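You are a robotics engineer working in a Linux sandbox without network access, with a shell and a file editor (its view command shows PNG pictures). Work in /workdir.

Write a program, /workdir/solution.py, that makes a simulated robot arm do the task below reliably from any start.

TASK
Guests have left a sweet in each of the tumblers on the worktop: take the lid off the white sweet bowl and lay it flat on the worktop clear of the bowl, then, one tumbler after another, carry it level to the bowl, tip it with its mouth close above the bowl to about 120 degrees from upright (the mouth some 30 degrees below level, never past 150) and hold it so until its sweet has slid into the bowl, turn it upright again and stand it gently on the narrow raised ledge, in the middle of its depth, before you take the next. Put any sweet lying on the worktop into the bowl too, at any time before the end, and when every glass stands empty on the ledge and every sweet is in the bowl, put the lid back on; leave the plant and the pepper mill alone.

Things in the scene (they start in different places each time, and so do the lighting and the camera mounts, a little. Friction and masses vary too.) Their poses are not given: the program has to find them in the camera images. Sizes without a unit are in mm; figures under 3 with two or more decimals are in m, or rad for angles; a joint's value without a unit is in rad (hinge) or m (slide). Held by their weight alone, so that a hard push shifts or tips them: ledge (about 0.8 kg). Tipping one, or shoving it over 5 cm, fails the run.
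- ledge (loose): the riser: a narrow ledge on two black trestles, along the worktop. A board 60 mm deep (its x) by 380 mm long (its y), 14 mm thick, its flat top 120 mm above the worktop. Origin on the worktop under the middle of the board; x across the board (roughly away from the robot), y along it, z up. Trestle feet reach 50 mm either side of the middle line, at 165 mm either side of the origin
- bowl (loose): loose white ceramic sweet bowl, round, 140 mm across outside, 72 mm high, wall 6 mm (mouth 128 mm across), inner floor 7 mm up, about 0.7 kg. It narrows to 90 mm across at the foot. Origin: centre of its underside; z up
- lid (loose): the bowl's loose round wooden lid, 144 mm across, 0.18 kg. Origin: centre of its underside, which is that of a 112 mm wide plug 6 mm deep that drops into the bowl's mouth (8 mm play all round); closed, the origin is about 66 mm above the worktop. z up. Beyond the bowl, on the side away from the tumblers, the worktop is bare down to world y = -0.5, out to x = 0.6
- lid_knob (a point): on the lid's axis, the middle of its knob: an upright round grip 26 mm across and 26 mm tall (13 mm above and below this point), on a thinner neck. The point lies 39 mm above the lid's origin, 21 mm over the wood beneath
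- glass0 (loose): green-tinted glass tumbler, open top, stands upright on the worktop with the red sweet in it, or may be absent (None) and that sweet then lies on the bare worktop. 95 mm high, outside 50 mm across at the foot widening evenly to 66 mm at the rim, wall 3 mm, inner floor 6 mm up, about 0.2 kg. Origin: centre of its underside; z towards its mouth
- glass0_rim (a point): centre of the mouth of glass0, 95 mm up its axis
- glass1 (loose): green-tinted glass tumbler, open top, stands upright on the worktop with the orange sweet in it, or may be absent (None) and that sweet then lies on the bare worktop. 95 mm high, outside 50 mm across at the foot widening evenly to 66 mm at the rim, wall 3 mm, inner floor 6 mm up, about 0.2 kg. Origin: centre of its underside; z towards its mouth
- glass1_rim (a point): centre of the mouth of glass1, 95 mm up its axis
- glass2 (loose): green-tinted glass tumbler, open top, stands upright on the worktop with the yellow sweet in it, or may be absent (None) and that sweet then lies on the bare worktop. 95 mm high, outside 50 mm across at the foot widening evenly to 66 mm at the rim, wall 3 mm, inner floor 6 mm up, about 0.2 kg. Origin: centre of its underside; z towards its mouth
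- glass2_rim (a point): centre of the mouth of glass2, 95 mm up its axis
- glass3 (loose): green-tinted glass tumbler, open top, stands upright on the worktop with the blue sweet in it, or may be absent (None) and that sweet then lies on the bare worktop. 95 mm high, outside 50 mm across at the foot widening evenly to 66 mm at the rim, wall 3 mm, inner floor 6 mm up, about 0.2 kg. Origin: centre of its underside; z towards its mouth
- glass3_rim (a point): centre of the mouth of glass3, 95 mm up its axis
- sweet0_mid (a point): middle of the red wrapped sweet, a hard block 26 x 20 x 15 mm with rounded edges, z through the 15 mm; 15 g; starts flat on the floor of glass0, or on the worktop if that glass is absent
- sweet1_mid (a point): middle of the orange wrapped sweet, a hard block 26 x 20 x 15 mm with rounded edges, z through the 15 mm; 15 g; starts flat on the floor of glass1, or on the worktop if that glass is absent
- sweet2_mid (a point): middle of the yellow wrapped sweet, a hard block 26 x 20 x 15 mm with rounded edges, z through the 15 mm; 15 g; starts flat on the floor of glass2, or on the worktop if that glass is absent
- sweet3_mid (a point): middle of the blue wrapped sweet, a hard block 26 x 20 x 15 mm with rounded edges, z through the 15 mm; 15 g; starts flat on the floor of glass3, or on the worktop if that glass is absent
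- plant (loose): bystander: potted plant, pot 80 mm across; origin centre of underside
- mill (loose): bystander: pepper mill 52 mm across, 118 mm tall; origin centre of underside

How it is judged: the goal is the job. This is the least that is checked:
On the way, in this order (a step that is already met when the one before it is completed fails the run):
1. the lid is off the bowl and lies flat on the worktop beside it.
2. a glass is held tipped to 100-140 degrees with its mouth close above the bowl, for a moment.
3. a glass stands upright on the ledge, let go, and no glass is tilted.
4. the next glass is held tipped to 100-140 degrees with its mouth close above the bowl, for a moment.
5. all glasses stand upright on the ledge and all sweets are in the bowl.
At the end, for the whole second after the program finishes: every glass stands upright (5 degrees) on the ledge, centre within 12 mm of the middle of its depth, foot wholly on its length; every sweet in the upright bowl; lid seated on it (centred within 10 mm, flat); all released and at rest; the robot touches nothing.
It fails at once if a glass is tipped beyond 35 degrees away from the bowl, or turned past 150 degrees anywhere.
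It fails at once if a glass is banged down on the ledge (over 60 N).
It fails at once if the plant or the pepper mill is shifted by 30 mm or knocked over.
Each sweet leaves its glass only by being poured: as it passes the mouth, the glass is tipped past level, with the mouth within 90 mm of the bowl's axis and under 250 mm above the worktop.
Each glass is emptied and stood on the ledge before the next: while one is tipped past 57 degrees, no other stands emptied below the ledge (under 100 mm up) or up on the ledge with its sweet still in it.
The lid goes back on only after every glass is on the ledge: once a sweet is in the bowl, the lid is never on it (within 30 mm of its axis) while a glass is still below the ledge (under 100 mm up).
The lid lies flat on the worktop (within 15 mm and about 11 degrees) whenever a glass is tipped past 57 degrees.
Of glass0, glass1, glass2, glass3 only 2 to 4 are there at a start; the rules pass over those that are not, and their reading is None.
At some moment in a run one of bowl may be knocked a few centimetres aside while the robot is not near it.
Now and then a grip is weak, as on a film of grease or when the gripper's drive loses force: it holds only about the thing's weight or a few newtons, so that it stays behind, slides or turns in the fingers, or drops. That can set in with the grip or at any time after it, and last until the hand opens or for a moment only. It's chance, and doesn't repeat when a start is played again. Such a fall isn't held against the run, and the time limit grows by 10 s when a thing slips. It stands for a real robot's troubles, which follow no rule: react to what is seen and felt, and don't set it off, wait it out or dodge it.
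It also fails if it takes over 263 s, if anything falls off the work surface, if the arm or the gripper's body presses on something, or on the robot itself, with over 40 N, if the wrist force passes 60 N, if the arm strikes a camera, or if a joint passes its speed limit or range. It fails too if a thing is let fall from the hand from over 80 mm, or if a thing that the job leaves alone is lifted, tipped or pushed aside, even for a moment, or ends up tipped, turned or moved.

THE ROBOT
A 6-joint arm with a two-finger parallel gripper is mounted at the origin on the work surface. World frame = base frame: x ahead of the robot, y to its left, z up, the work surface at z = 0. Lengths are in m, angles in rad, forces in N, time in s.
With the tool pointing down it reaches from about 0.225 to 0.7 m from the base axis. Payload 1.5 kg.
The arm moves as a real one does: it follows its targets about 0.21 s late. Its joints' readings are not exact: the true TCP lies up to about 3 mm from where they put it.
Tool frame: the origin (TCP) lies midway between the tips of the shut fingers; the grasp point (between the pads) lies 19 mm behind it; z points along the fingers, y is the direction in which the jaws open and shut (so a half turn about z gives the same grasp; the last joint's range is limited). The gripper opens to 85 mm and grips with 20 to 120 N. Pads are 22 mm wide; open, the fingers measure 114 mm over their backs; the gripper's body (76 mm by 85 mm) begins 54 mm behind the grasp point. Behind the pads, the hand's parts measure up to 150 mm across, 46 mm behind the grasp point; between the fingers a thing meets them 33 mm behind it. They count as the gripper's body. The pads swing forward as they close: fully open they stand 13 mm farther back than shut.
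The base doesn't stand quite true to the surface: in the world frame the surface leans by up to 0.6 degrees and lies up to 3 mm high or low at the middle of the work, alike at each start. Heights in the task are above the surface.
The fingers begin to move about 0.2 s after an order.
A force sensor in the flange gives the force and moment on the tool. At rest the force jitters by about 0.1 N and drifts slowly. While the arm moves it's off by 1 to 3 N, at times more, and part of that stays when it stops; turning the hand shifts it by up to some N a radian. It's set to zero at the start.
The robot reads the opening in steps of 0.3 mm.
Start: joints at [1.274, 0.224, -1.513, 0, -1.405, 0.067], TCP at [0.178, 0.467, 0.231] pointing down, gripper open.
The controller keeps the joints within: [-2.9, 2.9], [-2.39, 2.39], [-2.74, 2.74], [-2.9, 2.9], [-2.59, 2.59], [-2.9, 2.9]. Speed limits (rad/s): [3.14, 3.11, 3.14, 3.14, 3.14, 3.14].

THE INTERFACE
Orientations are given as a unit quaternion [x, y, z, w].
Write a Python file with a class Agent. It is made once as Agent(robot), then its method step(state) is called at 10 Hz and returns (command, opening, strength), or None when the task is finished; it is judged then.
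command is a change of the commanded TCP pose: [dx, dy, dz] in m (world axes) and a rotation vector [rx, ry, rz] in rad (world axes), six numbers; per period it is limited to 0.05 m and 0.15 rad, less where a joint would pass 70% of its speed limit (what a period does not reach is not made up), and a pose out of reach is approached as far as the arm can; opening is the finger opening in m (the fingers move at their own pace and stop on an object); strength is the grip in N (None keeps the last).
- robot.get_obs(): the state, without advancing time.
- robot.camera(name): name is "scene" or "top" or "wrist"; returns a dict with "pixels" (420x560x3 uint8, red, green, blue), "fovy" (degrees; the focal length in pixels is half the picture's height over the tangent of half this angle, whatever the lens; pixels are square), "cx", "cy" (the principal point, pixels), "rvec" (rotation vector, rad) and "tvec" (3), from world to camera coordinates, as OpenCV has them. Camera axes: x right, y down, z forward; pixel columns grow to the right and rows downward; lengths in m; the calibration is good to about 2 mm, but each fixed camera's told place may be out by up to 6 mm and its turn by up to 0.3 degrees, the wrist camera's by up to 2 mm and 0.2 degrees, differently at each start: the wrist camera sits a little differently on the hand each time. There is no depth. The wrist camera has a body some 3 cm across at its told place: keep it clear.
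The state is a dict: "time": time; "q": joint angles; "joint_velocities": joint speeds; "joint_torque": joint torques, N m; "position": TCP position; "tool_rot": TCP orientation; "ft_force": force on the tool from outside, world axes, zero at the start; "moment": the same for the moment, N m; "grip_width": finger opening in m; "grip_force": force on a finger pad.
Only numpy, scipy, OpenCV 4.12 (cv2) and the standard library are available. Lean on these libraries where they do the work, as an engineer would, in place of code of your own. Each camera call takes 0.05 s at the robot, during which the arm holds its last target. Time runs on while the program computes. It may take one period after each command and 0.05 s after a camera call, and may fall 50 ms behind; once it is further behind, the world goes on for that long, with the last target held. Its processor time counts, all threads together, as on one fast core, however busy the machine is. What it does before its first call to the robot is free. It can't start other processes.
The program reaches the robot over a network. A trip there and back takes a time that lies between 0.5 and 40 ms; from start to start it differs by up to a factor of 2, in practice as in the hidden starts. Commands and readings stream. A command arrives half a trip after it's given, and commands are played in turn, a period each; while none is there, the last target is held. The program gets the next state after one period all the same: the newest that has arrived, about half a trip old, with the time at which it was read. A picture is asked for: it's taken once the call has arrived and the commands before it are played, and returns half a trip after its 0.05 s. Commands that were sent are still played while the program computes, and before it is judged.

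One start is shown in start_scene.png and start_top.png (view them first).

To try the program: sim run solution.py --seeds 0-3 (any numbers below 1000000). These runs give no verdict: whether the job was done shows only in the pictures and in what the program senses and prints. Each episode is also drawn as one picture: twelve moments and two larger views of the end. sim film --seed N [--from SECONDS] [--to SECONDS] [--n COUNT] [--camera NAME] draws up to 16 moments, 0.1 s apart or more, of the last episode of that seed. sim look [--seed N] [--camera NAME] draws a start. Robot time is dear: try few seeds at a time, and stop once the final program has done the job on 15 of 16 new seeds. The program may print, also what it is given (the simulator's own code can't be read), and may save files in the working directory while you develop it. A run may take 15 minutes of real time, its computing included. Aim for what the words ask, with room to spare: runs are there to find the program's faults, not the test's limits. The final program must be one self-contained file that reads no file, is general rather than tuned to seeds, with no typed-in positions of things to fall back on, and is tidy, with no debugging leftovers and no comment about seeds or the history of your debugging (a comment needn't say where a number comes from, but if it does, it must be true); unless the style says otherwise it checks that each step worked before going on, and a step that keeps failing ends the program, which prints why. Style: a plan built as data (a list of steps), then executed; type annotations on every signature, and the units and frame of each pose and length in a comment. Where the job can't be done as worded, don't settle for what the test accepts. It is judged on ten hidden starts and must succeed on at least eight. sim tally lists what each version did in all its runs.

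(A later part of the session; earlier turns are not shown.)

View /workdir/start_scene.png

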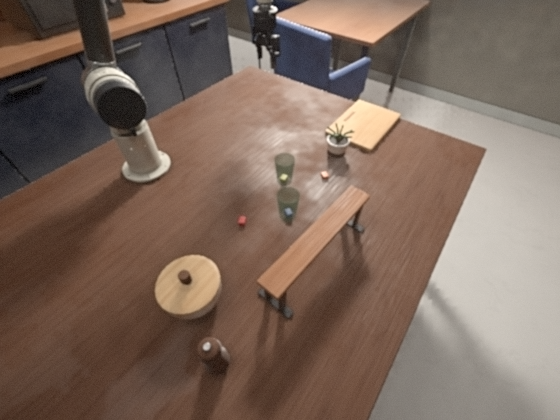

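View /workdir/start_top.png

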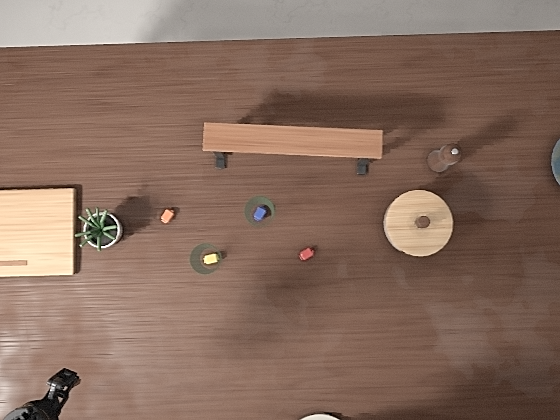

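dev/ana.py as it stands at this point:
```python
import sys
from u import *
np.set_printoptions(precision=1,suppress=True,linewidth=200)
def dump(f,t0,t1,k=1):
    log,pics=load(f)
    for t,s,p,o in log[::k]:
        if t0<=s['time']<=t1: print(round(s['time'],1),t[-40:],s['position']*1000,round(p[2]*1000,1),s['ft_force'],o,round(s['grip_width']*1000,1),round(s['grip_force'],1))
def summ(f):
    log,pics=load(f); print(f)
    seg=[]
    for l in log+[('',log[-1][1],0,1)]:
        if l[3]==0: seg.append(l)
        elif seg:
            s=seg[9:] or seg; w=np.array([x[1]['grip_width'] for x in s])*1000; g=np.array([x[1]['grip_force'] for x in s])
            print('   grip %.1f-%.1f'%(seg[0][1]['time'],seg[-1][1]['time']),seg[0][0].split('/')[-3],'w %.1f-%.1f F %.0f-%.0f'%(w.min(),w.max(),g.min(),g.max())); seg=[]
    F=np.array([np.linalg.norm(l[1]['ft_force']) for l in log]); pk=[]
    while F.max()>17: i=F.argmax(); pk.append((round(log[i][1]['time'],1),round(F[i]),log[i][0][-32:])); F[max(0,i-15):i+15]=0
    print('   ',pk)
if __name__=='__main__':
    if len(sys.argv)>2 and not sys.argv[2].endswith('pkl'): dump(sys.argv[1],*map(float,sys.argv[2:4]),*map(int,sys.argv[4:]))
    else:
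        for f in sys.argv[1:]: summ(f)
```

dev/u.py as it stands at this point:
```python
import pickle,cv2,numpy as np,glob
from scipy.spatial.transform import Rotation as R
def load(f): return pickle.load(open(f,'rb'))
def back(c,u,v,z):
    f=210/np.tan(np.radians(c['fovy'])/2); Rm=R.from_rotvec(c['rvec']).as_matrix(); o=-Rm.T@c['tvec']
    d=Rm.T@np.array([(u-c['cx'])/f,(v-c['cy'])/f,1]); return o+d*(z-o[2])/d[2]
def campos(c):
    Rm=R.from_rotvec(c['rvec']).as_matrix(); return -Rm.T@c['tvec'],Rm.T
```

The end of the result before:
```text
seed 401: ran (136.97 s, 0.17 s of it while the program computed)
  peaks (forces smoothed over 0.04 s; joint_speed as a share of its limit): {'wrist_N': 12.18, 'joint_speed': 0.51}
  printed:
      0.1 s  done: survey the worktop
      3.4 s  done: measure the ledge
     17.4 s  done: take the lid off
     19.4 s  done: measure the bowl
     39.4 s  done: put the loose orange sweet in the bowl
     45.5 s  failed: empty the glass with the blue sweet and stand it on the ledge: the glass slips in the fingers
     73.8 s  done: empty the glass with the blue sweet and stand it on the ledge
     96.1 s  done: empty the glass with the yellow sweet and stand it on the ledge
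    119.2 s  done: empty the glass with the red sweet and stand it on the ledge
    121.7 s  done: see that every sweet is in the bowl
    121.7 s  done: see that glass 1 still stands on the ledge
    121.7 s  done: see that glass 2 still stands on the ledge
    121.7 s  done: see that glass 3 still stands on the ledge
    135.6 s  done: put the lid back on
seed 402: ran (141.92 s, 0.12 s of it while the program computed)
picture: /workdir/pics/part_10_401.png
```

```bash
cd /workdir/dev; python3 ana.py rec/095131_695.pkl 94.5 103.5; cat pk.py; python3 - <<'E'
from u import *
log,pics=load('rec/095131_695.pkl')
for i,(n,s,d) in enumerate(pics):
    if 90<s['time']<122: print(i,n,round(s['time'],1),list(d),np.round(s['position'],3))
E
```

```bash
cd /workdir; sim film --seed 403 --from 95 --to 102.5 --n 16 --camera wrist; sim film --seed 401 --from 42.6 --to 45.6 --n 16 --camera wrist;  sim film --seed 312 --from 63.2 --to 66.2 --n 16 --camera wrist; sim film --seed 311 --from 95.5 --to 98.5 --n 16 --camera wrist
```

```text
94.5 lass/pick_up_glass/look_from/travel/move [507.2 292.  134.4] 97.0 [-0.6 -2.8 -0.6] 0.085 85.0 0.0
94.6 ck_up_glass/look_from/travel/settle/wait [506.9 292.  118.4] 97.0 [-0.4 -2.  -0.8] 0.085 85.0 0.0
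94.7 ck_up_glass/look_from/travel/settle/wait [507.1 291.8 109.3] 97.0 [-1.  -2.1 -0.5] 0.085 85.0 0.0
94.8 ck_up_glass/look_from/travel/settle/wait [507.9 290.8 104. ] 97.0 [-1.  -1.6 -0.8] 0.085 85.0 0.0
94.9 ss/pick_up_glass/look_from/travel/settle [508.4 289.7 101.1] 97.0 [-1.6 -2.2 -0.4] 0.085 85.0 0.0
95.0 ss/pick_up_glass/look_from/travel/settle [508.7 289.   99.6] 97.0 [-1.2 -1.8 -0.3] 0.085 85.0 0.0
95.1 serve_glass/pick_up_glass/move [508.8 288.6  98.8] 96.7 [-1.2 -1.9 -0.3] 0.085 85.0 0.0
95.3 serve_glass/pick_up_glass/move [508.9 288.2  98. ] 95.3 [-1.4 -2.  -0. ] 0.085 85.0 0.0
95.4 serve_glass/pick_up_glass/move [508.9 288.2  97.7] 92.3 [-1.  -2.   0.2] 0.085 85.0 0.0
95.5 serve_glass/pick_up_glass/move [509.3 288.1  96.7] 87.6 [-0.9 -2.2  0.4] 0.085 85.0 0.0
95.6 serve_glass/pick_up_glass/move [509.4 288.8  93.9] 81.5 [-0.5 -2.7  0.9] 0.085 85.0 0.0
95.7 serve_glass/pick_up_glass/move [509.3 293.7  89.9] 74.7 [-1.8 -2.4  0.4] 0.085 85.0 0.0
95.8 serve_glass/pick_up_glass/move [512.3 301.6  86.6] 68.0 [-1.6 -3.4  0.7] 0.085 85.0 0.0
95.9 serve_glass/pick_up_glass/move [515.7 310.5  81.7] 61.6 [-1.8 -2.6 -0.1] 0.085 85.0 0.0
96.0 serve_glass/pick_up_glass/move [519.2 319.6  75.5] 56.4 [-1.7 -2.6  0.8] 0.085 85.0 0.0
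96.1 serve_glass/pick_up_glass/move [522.7 328.5  69. ] 53.0 [-1.4 -3.   0.5] 0.085 85.0 0.0
96.2 serve_glass/pick_up_glass/move [526.  336.6  63. ] 51.5 [-1.  -2.5  0.9] 0.085 85.0 0.0
96.3 serve_glass/pick_up_glass/move [528.7 343.2  57.9] 51.1 [-0.8 -2.7 -0.4] 0.085 85.0 0.0
96.4 serve_glass/pick_up_glass/settle/wait [530.6 347.7  54.5] 51.1 [-1.4 -2.2  0.4] 0.085 85.0 0.0
96.5 serve_glass/pick_up_glass/settle/wait [531.7 350.2  52.7] 51.1 [-0.9 -3.4 -0.4] 0.085 85.0 0.0
96.6 serve_glass/pick_up_glass/settle/wait [532.3 351.3  52.1] 51.1 [-0.9 -3.3 -0.2] 0.085 85.0 0.0
96.7 lass/pick_up_glass/grip/set_fingers/wait [532.6 351.6  52. ] 51.1 [-1.4 -3.1 -0.1] 0.0 85.0 0.0
96.8 lass/pick_up_glass/grip/set_fingers/wait [532.7 351.8  51.9] 51.1 [-1.4 -3.1  0.3] 0.0 85.0 0.0
96.9 lass/pick_up_glass/grip/set_fingers/wait [532.7 351.8  51.8] 51.1 [-1.6 -3.  -0. ] 0.0 85.0 0.0
97.0 lass/pick_up_glass/grip/set_fingers/wait [532.7 351.9  51.8] 51.1 [-1.3 -2.8  0. ] 0.0 73.9 0.0
97.1 rve_glass/pick_up_glass/grip/set_fingers [533.1 352.1  52.3] 51.1 [ 0.2 -4.4  6. ] 0.0 61.4 52.8
97.2 serve_glass/pick_up_glass/move [533.3 352.2  52.3] 51.7 [-1.2 -3.1  0.5] 0.0 61.4 53.7
97.3 serve_glass/pick_up_glass/move [533.3 352.2  52.4] 54.3 [-1.2 -3.1  0.3] 0.0 61.4 53.8
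97.4 serve_glass/pick_up_glass/move [533.3 352.2  52.3] 59.9 [-1.4 -2.8  0.1] 0.0 61.4 53.8
97.5 serve_glass/pick_up_glass/move [533.3 352.2  52.3] 68.6 [-1.  -2.8  0.5] 0.0 61.4 53.8
97.6 serve_glass/pick_up_glass/move [532.5 352.   52.8] 79.2 [-1.3 -3.  -3.1] 0.0 61.4 54.1
97.7 serve_glass/pick_up_glass/move [532.8 352.1  58.7] 90.5 [-1.3 -1.9 -3.7] 0.0 61.4 54.1
97.8 serve_glass/pick_up_glass/move [534.  352.3  68.9] 101.7 [-2.  -2.7 -3.3] 0.0 61.4 54.1
97.9 serve_glass/pick_up_glass/move [535.  352.4  80.2] 113.0 [-1.2 -2.  -3.2] 0.0 61.4 54.1
98.0 serve_glass/pick_up_glass/move [535.6 352.2  91.1] 123.6 [-1.1 -1.8 -3.7] 0.0 61.4 54.1
98.1 serve_glass/pick_up_glass/move [535.9 351.8 101.8] 132.3 [-0.5 -2.8 -4.1] 0.0 61.4 54.1
98.2 serve_glass/pick_up_glass/move [536.  351.2 112.2] 137.9 [-0.5 -2.3 -2.7] 0.0 61.4 54.1
98.3 serve_glass/pick_up_glass/move [535.4 351.1 121.8] 140.5 [-0.5 -2.2 -2.2] 0.0 61.4 54.1
98.4 serve_glass/pick_up_glass/move [534.1 351.2 129.7] 141.1 [-1.2 -1.7 -2.7] 0.0 61.4 54.1
98.5 serve_glass/pick_up_glass/settle/wait [532.9 351.3 135.2] 141.1 [ 0.2 -2.3 -3.2] 0.0 61.4 54.1
98.6 serve_glass/pick_up_glass/settle/wait [532.1 351.4 138. ] 141.1 [-0.5 -1.7 -2.4] 0.0 61.4 54.1
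98.7 serve_glass/pick_up_glass/settle/wait [531.7 351.4 139.1] 141.1 [-1.  -2.1 -3.3] 0.0 61.4 54.1
98.8 serve_glass/pick_up_glass/settle [532.1 351.6 140.2] 141.1 [-0.2 -2.8 -3.2] 0.0 61.4 54.1
98.9 serve_glass/carry_to_bowl/move [532.4 351.7 140.9] 141.1 [-1.  -2.8 -3.4] 0.0 61.4 54.1
99.1 serve_glass/carry_to_bowl/move [532.6 351.9 141.4] 141.1 [-1.3 -3.  -3. ] 0.0 61.4 54.1
99.2 serve_glass/carry_to_bowl/move [532.6 351.9 141.7] 141.2 [-0.9 -3.1 -3.9] 0.0 61.4 54.1
99.3 serve_glass/carry_to_bowl/move [532.9 351.9 143.1] 141.3 [-1.  -2.  -4.2] 0.0 61.4 54.1
99.4 serve_glass/carry_to_bowl/move [533.4 348.  144.5] 141.4 [-0.3 -1.1 -2.6] 0.0 61.4 54.2
99.5 serve_glass/carry_to_bowl/move [532.1 337.6 143.3] 141.5 [-0.3 -0.4 -2.5] 0.0 61.4 54.2
99.6 serve_glass/carry_to_bowl/move [531.4 322.6 142.4] 141.6 [-1.6 -2.  -4.4] 0.0 61.1 39.0
99.7 serve_glass/carry_to_bowl/move [531.7 304.8 142.7] 141.7 [-1.  -1.1 -2.5] 0.0 60.0 53.9
99.8 serve_glass/carry_to_bowl/move [531.9 285.6 142.9] 141.9 [-1.3 -0.7 -3.7] 0.0 60.0 53.9
99.9 serve_glass/carry_to_bowl/move [532.  266.2 143.1] 142.0 [-0.7 -1.6 -3.5] 0.0 60.0 53.9
100.0 serve_glass/carry_to_bowl/move [532.2 246.4 143.1] 142.1 [-2.2 -1.6 -3. ] 0.0 60.0 53.9
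100.1 serve_glass/carry_to_bowl/move [532.6 226.4 143.1] 142.2 [-0.8 -1.6 -2.3] 0.0 60.0 53.9
100.2 serve_glass/carry_to_bowl/move [533.  206.1 143. ] 142.3 [-0.6 -0.1 -2.5] 0.0 60.0 53.9
100.3 serve_glass/carry_to_bowl/move [533.4 185.8 142.9] 142.4 [-1.  -1.3 -1.1] 0.0 60.0 53.9
100.4 serve_glass/carry_to_bowl/move [533.2 166.2 143. ] 142.6 [-0.3 -0.9 -3.2] 0.0 60.0 53.9
100.5 serve_glass/carry_to_bowl/move [533.  146.5 143.2] 142.7 [-0.4 -0.5 -1.4] 0.0 60.0 53.9
100.6 serve_glass/carry_to_bowl/move [533.  126.9 143.4] 142.8 [-0.8 -0.4 -1.8] 0.0 60.0 53.9
100.7 serve_glass/carry_to_bowl/move [533.  107.3 143.7] 142.9 [ 0.3 -0.4 -1.5] 0.0 60.0 53.9
100.8 serve_glass/carry_to_bowl/move [533.   87.7 144. ] 143.0 [ 0.2  0.  -2.3] 0.0 60.0 53.9
100.9 serve_glass/carry_to_bowl/move [533.2  68.1 144.4] 143.1 [-0.9  0.3 -2.5] 0.0 60.0 53.9
101.0 serve_glass/carry_to_bowl/move [533.3  48.5 144.9] 143.2 [-1.2  0.7 -2.7] 0.0 60.0 53.9
101.1 serve_glass/carry_to_bowl/move [533.2  28.8 145. ] 143.4 [-1.3  0.3 -2.9] 0.0 60.0 53.9
101.2 serve_glass/carry_to_bowl/move [533.1   9.  145.1] 143.5 [-0.1  0.1 -1.9] 0.0 60.0 53.9
101.3 serve_glass/carry_to_bowl/move [532.3 -10.4 145.2] 143.6 [-0.3  0.2 -1.9] 0.0 60.0 53.9
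101.4 serve_glass/carry_to_bowl/move [531.  -29.5 145.2] 143.7 [-0.4  0.2 -2.3] 0.0 60.0 53.9
101.5 serve_glass/carry_to_bowl/move [529.8 -48.5 145.3] 143.8 [-0.8  0.3 -2.9] 0.0 60.0 53.9
101.6 serve_glass/carry_to_bowl/move [529.8 -68.2 145.6] 143.9 [ 0.2  0.2 -1.7] 0.0 60.0 53.9
101.7 serve_glass/carry_to_bowl/move [529.7 -87.8 145.8] 144.1 [ 0.6  0.2 -1.9] 0.0 60.0 53.9
101.8 serve_glass/carry_to_bowl/move [ 529.6 -107.4  146. ] 144.2 [ 0.4  0.9 -1.7] 0.0 60.0 53.9
101.9 serve_glass/carry_to_bowl/move [ 529.5 -126.8  146.2] 144.3 [ 0.7 -0.6 -2.7] 0.0 60.0 53.9
102.0 serve_glass/carry_to_bowl/move [ 529.4 -146.   146.5] 144.4 [ 0.8  0.6 -2.3] 0.0 60.0 53.9
102.1 serve_glass/carry_to_bowl/move [ 529.8 -165.2  146.6] 144.4 [ 0.4  0.9 -1.3] 0.0 60.0 53.9
102.2 serve_glass/carry_to_bowl/move [ 530.2 -182.8  146.3] 144.5 [ 0.8  0.9 -2.2] 0.0 60.0 53.9
102.3 serve_glass/carry_to_bowl/move [ 530.3 -198.3  145.5] 144.5 [ 0.1 -0.5 -1.9] 0.0 60.0 53.9
102.4 serve_glass/carry_to_bowl/settle/wait [ 530.2 -208.7  145.1] 144.5 [ 0.1  0.8 -2. ] 0.0 60.0 53.9
102.5 serve_glass/carry_to_bowl/settle/wait [ 530.2 -214.4  145. ] 144.5 [ 0.4  0.7 -2.5] 0.0 60.0 53.9
102.6 serve_glass/carry_to_bowl/settle/wait [ 530.2 -216.9  145. ] 144.5 [ 0.   0.6 -2.7] 0.0 60.0 53.9
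102.7 recover_glass/settle/wait [ 530.3 -217.8  145. ] 144.5 [ 0.3  0.6 -3. ] 0.0 60.0 53.9
102.9 recover_glass/settle/wait [ 530.3 -218.5  145.1] 144.5 [ 0.4  0.4 -2.7] 0.0 60.0 53.9
103.0 recover_glass/settle/wait [ 530.3 -218.6  145. ] 144.5 [ 0.7  0.5 -2.8] 0.0 60.0 53.9
103.1 recover_glass/park_glass/move [ 530.3 -218.7  145. ] 144.6 [ 0.5  0.7 -2.7] 0.0 60.0 53.9
103.3 recover_glass/park_glass/move [ 530.3 -218.8  145. ] 145.0 [ 1.   0.8 -2.9] 0.0 60.0 53.9
103.4 recover_glass/park_glass/move [ 530.  -219.3  144.9] 145.7 [ 0.6  0.4 -3.2] 0.0 60.0 53.9
103.5 recover_glass/park_glass/move [ 530.6 -221.9  145.9] 145.7 [ 0.7  0.5 -3.3] 0.0 60.0 53.9
from show import *
log,pics=load(sys.argv[1]); t0,t1=map(float,sys.argv[2:4]); out=sys.argv[4] if len(sys.argv)>4 else 'a.png'
sheet([lab(list(d.values())[0]['pixels'],'%.1f %s'%(st['time'],n)) for n,st,d in pics if t0<=st['time']<=t1 and 'spot_bowl' not in n][:8],out)
38 stand_on_ledge<serve_glass 92.4 ['wrist'] [ 0.628 -0.004  0.222]
39 look_from<pick_up_glass 95.1 ['wrist'] [0.509 0.289 0.099]
40 measure_hold<pick_up_glass 98.9 ['wrist'] [0.532 0.352 0.141]
41 measure_hold<sweet_share 102.7 ['wrist'] [ 0.53  -0.218  0.145]
42 measure_hold<park_glass 103.1 ['wrist'] [ 0.53  -0.219  0.145]
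43 measure_hold<set_glass_down 106.2 ['wrist'] [ 0.525 -0.036  0.082]
44 look_from<pick_up_glass 111.6 ['wrist'] [ 0.474 -0.067  0.1  ]
45 measure_hold<pick_up_glass 115.4 ['wrist'] [ 0.53  -0.034  0.141]
46 measure_hold<sweet_share 117.3 ['wrist'] [ 0.531 -0.218  0.143]
47 pour<serve_glass 120.9 ['wrist'] [ 0.562 -0.197  0.115]
48 pour<serve_glass 121.4 ['wrist'] [ 0.562 -0.197  0.115]
49 pour<serve_glass 121.8 ['wrist'] [ 0.562 -0.197  0.115]
```

```text
picture: /workdir/pics/part_11_403.png
picture: /workdir/pics/part_12_401.png
picture: /workdir/pics/part_13_312.png
picture: /workdir/pics/part_14_311.png
```

View /workdir/pics/part_12_401.png

View /workdir/pics/part_14_311.png

```bash
cd /workdir; sed -n '/seed 403: /,/drawn/p' dev/final3.txt
```

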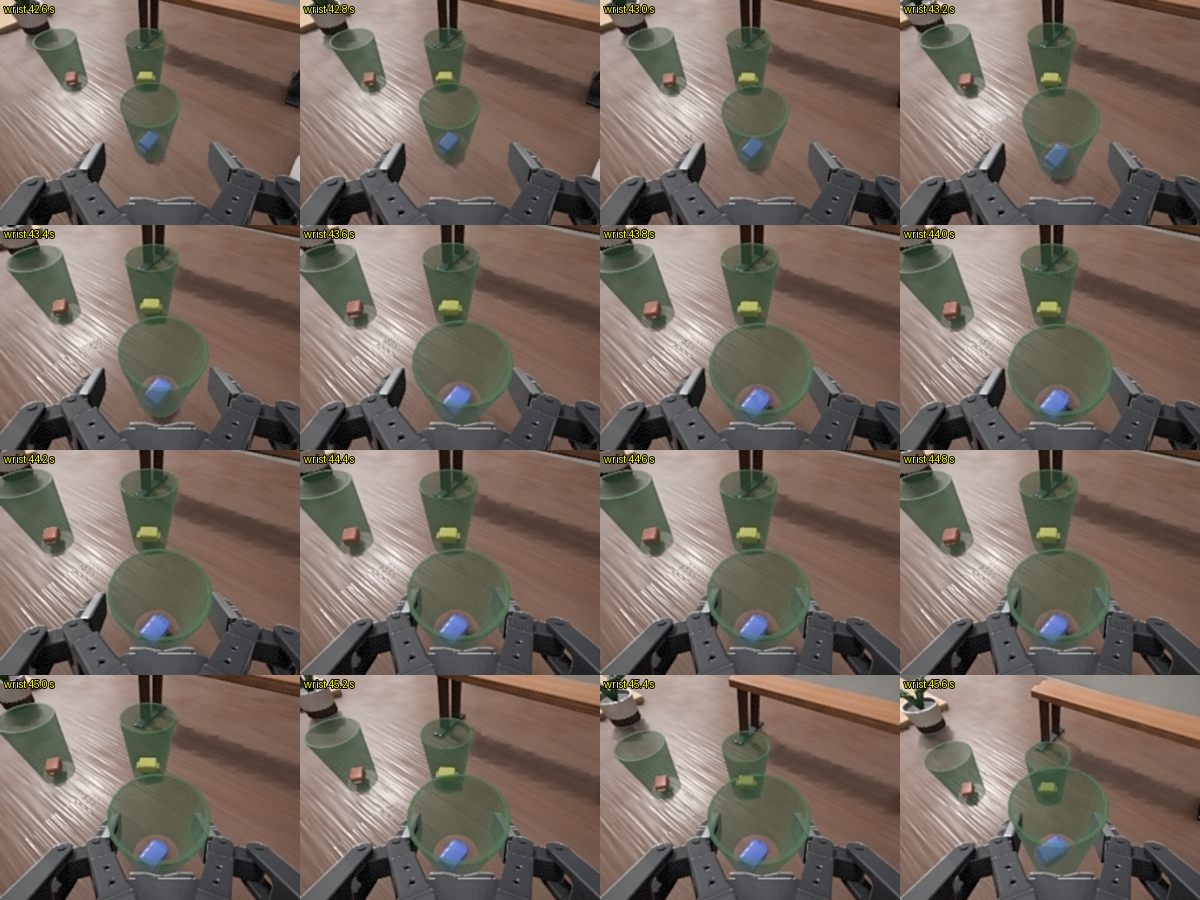

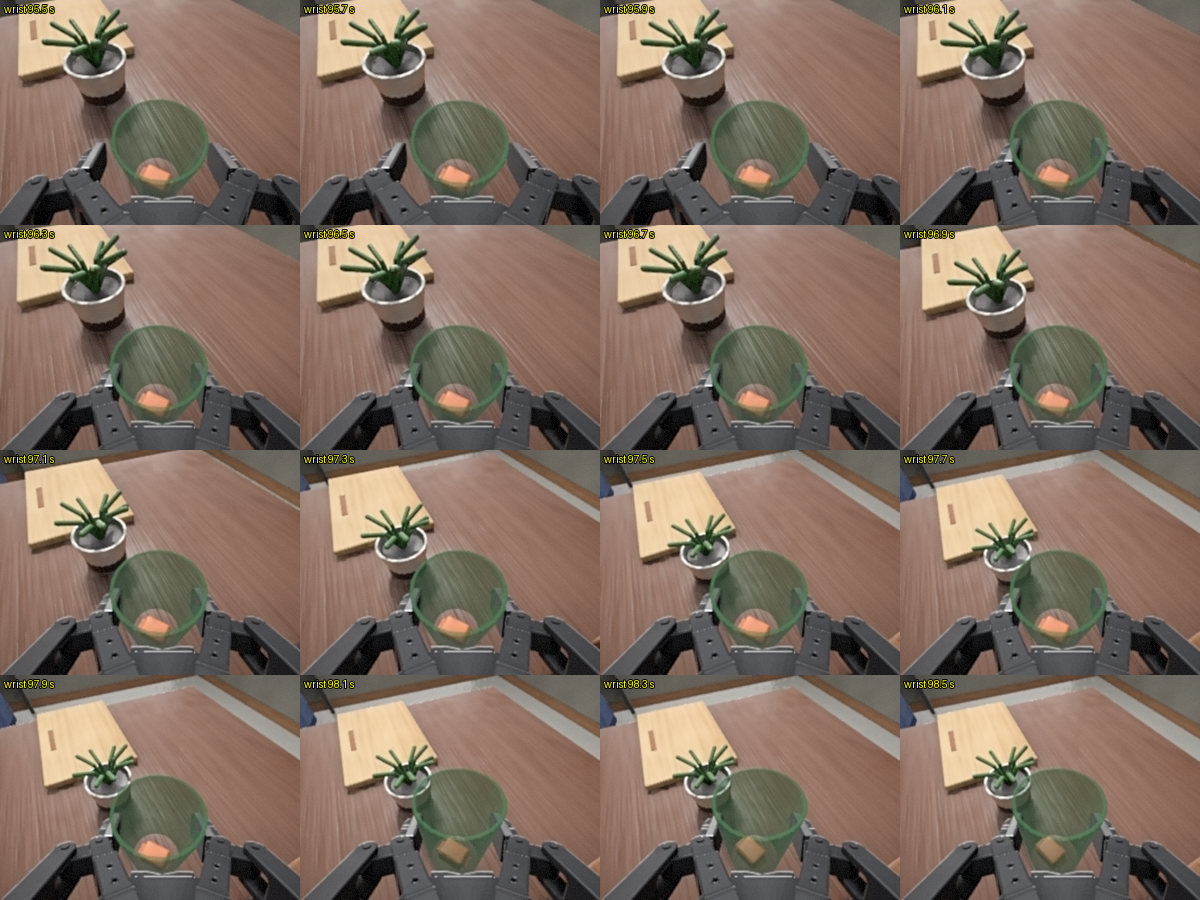

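```text
seed 403: ran (140.7 s, 0.15 s of it while the program computed)
  peaks (forces smoothed over 0.04 s; joint_speed as a share of its limit): {'wrist_N': 14.41, 'joint_speed': 0.51}
  printed:
      0.1 s  done: survey the worktop
      3.3 s  done: measure the ledge
     17.5 s  done: take the lid off
     19.4 s  done: measure the bowl
     42.9 s  done: empty the glass with the blue sweet and stand it on the ledge
     68.5 s  done: empty the glass with the yellow sweet and stand it on the ledge
     91.8 s  done: empty the glass with the red sweet and stand it on the ledge
     96.7 s  failed: empty the glass with the orange sweet and stand it on the ledge: the glass slips in the fingers
    122.6 s  done: empty the glass with the orange sweet and stand it on the ledge
    125.1 s  done: see that every sweet is in the bowl
    125.1 s  done: see that glass 1 still stands on the ledge
    125.1 s  done: see that glass 2 still stands on the ledge
    125.1 s  done: see that glass 3 still stands on the ledge
    125.1 s  done: see that glass 4 still stands on the ledge
    139.3 s  done: put the lid back on
seed 400 drawn, picture: /workdir/pics/film_108_400.png
```

```bash
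cd /workdir; md5sum solution.py; sim run solution.py --seeds 404-415 > dev/final4.txt 2>&1; grep -v "done: \(surv\|meas\|see that\|take\|put the loose\|empty\)" dev/final4.txt; sim tally | tail -3
```

```text
e1b2a068aa5e78730b93e10ccc4d44e7  solution.py
seed 404: ran (125.3 s, 0.15 s of it while the program computed)
  peaks (forces smoothed over 0.04 s; joint_speed as a share of its limit): {'wrist_N': 15.86, 'joint_speed': 0.5}
  printed:
    123.9 s  done: put the lid back on
seed 405: ran (136.02 s, 0.1 s of it while the program computed)
  peaks (forces smoothed over 0.04 s; joint_speed as a share of its limit): {'wrist_N': 14.44, 'joint_speed': 0.5}
  printed:
     66.6 s  failed: empty the glass with the orange sweet and stand it on the ledge: the glass slips in the fingers
    134.7 s  done: put the lid back on
seed 406: ran (122.24 s, 0.11 s of it while the program computed)
  peaks (forces smoothed over 0.04 s; joint_speed as a share of its limit): {'wrist_N': 15.94, 'joint_speed': 0.51}
  printed:
    120.9 s  done: put the lid back on
seed 407: ran (128.37 s, 0.1 s of it while the program computed)
  peaks (forces smoothed over 0.04 s; joint_speed as a share of its limit): {'wrist_N': 15.63, 'joint_speed': 0.49}
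  printed:
    127.0 s  done: put the lid back on
seed 408: ran (121.36 s, 0.09 s of it while the program computed)
  peaks (forces smoothed over 0.04 s; joint_speed as a share of its limit): {'wrist_N': 15.27, 'joint_speed': 0.51}
  printed:
    120.0 s  done: put the lid back on
seed 409: ran (123.79 s, 0.12 s of it while the program computed)
  peaks (forces smoothed over 0.04 s; joint_speed as a share of its limit): {'wrist_N': 22.01, 'joint_speed': 0.52}
  printed:
    122.4 s  done: put the lid back on
seed 410: ran (137.06 s, 0.12 s of it while the program computed)
  peaks (forces smoothed over 0.04 s; joint_speed as a share of its limit): {'wrist_N': 11.25, 'joint_speed': 0.51}
  printed:
    135.7 s  done: put the lid back on
seed 411: ran (140.72 s, 0.11 s of it while the program computed)
  peaks (forces smoothed over 0.04 s; joint_speed as a share of its limit): {'wrist_N': 16.56, 'joint_speed': 0.51}
  printed:
     30.6 s  failed: put the loose red sweet in the bowl: the sweet slips in the fingers
    139.3 s  done: put the lid back on
seed 412: ran (137.96 s, 0.32 s of it while the program computed)
  peaks (forces smoothed over 0.04 s; joint_speed as a share of its limit): {'wrist_N': 14.95, 'joint_speed': 0.51}
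  printed:
     92.7 s  failed: empty the glass with the orange sweet and stand it on the ledge: the glass slips in the fingers
    136.6 s  done: put the lid back on
seed 413: ran (125.54 s, 0.16 s of it while the program computed)
  peaks (forces smoothed over 0.04 s; joint_speed as a share of its limit): {'wrist_N': 15.56, 'joint_speed': 0.51}
  printed:
    124.2 s  done: put the lid back on
seed 414: ran (126.44 s, 0.11 s of it while the program computed)
  peaks (forces smoothed over 0.04 s; joint_speed as a share of its limit): {'wrist_N': 18.14, 'joint_speed': 0.51}
  printed:
    125.1 s  done: put the lid back on
seed 415: ran (144.54 s, 0.11 s of it while the program computed)
  peaks (forces smoothed over 0.04 s; joint_speed as a share of its limit): {'wrist_N': 15.72, 'joint_speed': 0.51}
  printed:
     48.8 s  failed: put the loose orange sweet in the bowl: the sweet slips in the fingers
    103.2 s  failed: empty the glass with the blue sweet and stand it on the ledge: the glass slips in the fingers
    143.2 s  done: put the lid back on
seed 404 drawn, picture: /workdir/pics/film_121_404.png
seed 405 drawn, picture: /workdir/pics/film_121_405.png
seed 406 drawn, picture: /workdir/pics/film_121_406.png
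seed 407 drawn, picture: /workdir/pics/film_121_407.png
seed 408 drawn, picture: /workdir/pics/film_121_408.png
seed 409 drawn, picture: /workdir/pics/film_121_409.png
seed 410 drawn, picture: /workdir/pics/film_121_410.png
seed 411 drawn, picture: /workdir/pics/film_121_411.png
seed 412 drawn, picture: /workdir/pics/film_121_412.png
seed 413 drawn, picture: /workdir/pics/film_121_413.png
seed 414 drawn, picture: /workdir/pics/film_121_414.png
seed 415 drawn, picture: /workdir/pics/film_121_415.png
12 run
version 24, solution.py: 16 runs, on seeds 300-315; peak wrist force 22 N, highest fall 84 mm, largest shift of a thing to be left alone 0 mm
version 25, solution.py as it stands: 16 runs, on seeds 400-415; peak wrist force 22 N, highest fall 54 mm, largest shift of a thing to be left alone 0 mm
version 26, dev/rec.py: 1 runs, on seeds 403; peak wrist force 12 N, highest fall 50 mm, largest shift of a thing to be left alone 0 mm
```

```bash
cd /workdir; cat > dev/ends.py <<'E'
import cv2,numpy as np,re,subprocess,glob
txt=open('dev/final3.txt').read()+open('dev/final4.txt').read()
ends=[];bowls=[]
for s in range(400,416):
    f=f'pics/film_{108 if s<404 else 121}_{s}.png'
    e=cv2.imread(f)[675:,600:][60:400,100:600].copy(); cv2.putText(e,str(s),(5,25),0,.8,(0,255,255),2); ends.append(e)
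    blk=txt[txt.index(f'seed {s}: ran'):]
    t=float(re.search(r'([\d.]+) s  done: see that every sweet',blk).group(1))
    if s==403: t=135.5
    o=subprocess.run(f'sim film --seed {s} --from {t-0.1} --to {t} --n 1 --camera wrist',shell=True,capture_output=True,text=True).stdout
    im=cv2.imread(o.split()[-1]); 
    if s==400: print(im.shape)
    b=cv2.resize(im[:im.shape[0],:im.shape[0]*4//3],(400,300)); cv2.putText(b,str(s),(5,55),0,.8,(0,255,255),2); bowls.append(b)
g=lambda L:np.vstack([np.hstack(L[i:i+4]) for i in range(0,16,4)])
cv2.imwrite('dev/ends3.png',g(ends)); cv2.imwrite('dev/bowls3.png',g(bowls))
E
python3 dev/ends.py
```

View /workdir/dev/ends3.png

View /workdir/dev/bowls3.png

```text
(450, 1200, 3)
```

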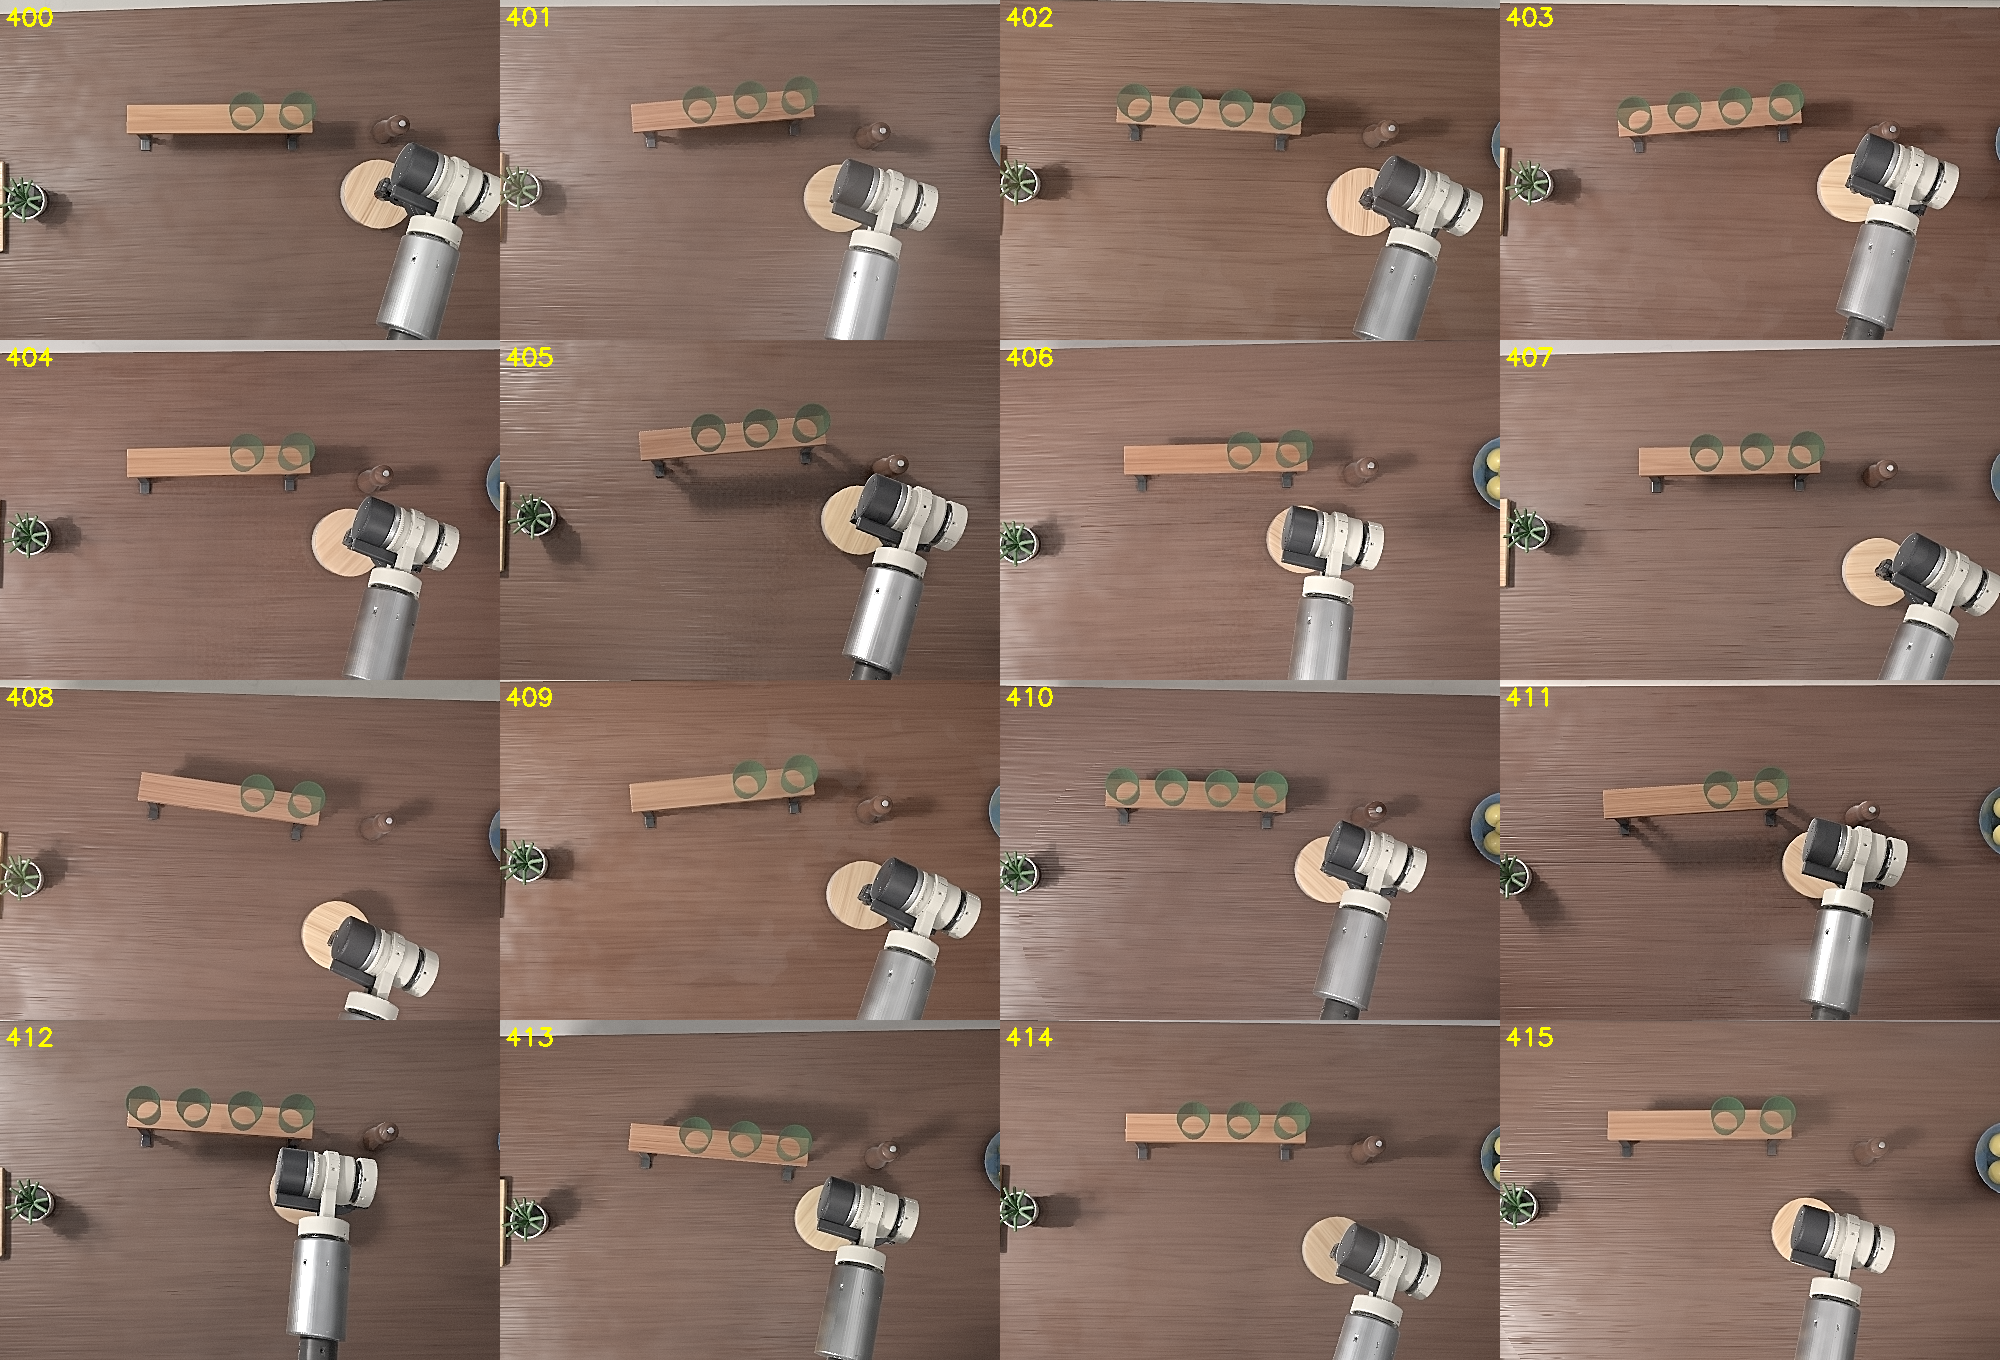

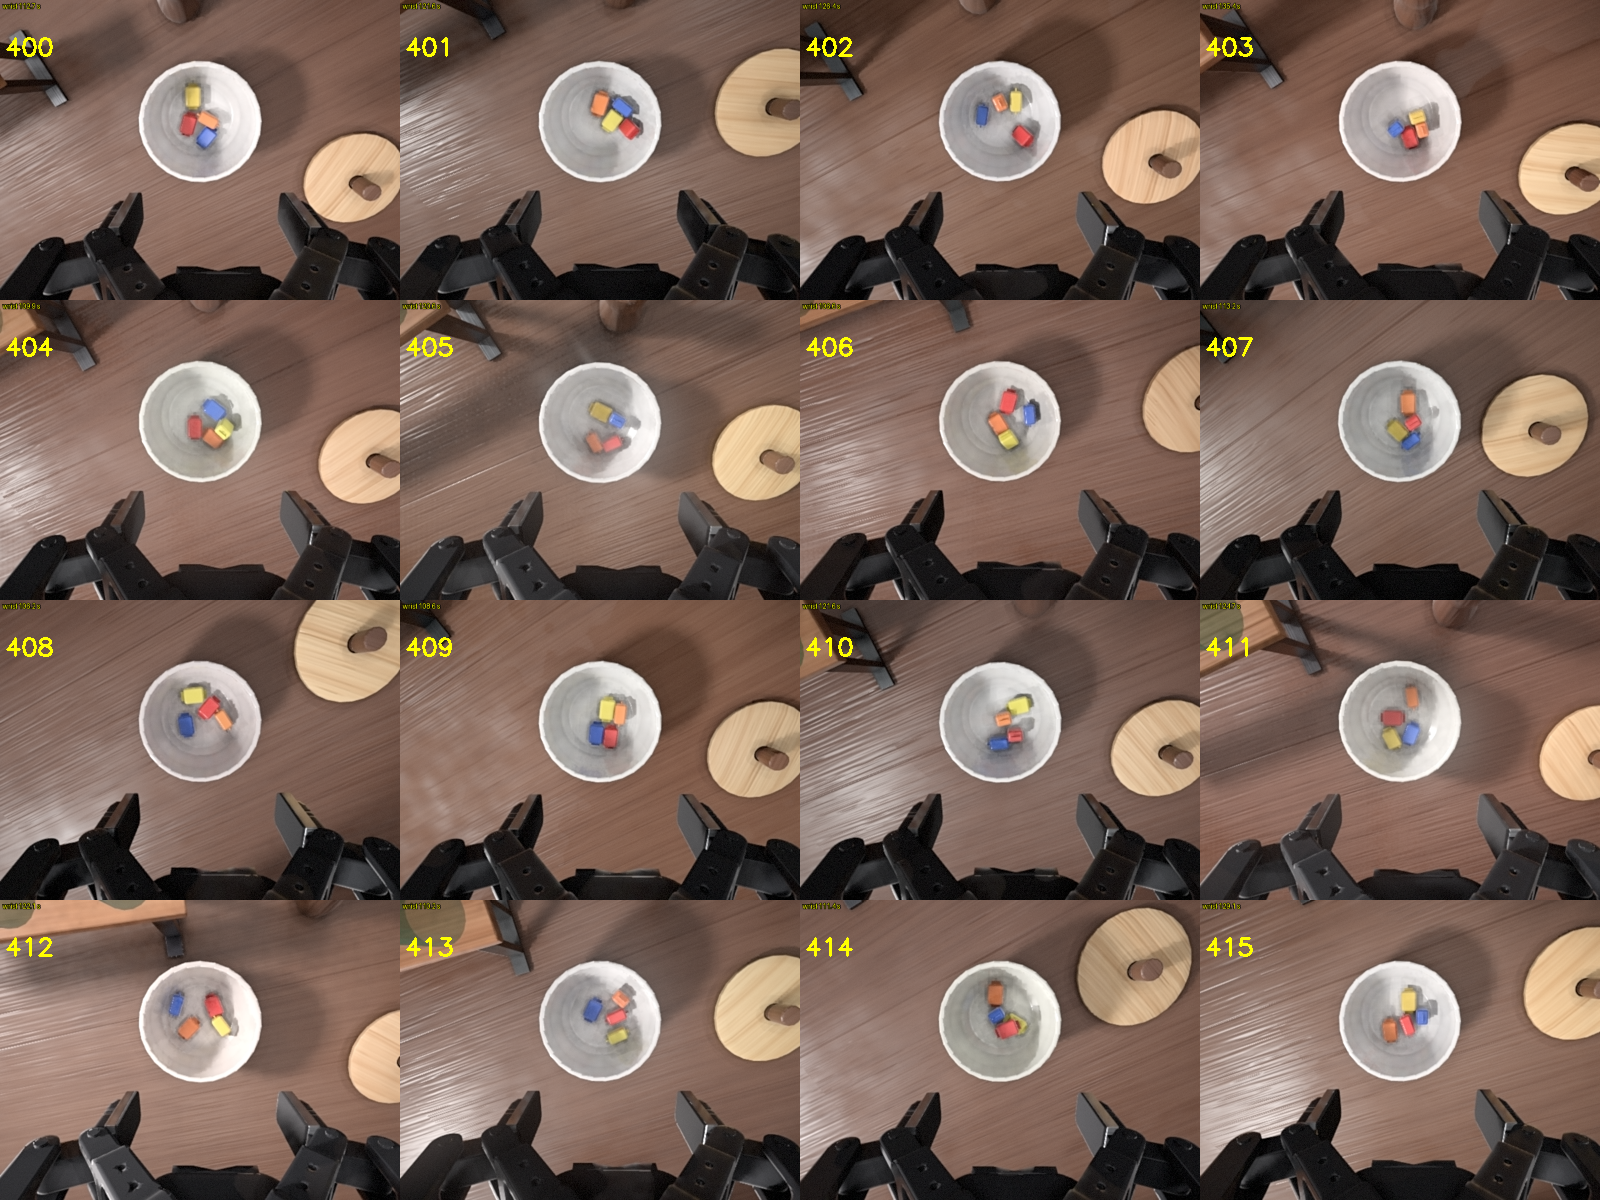

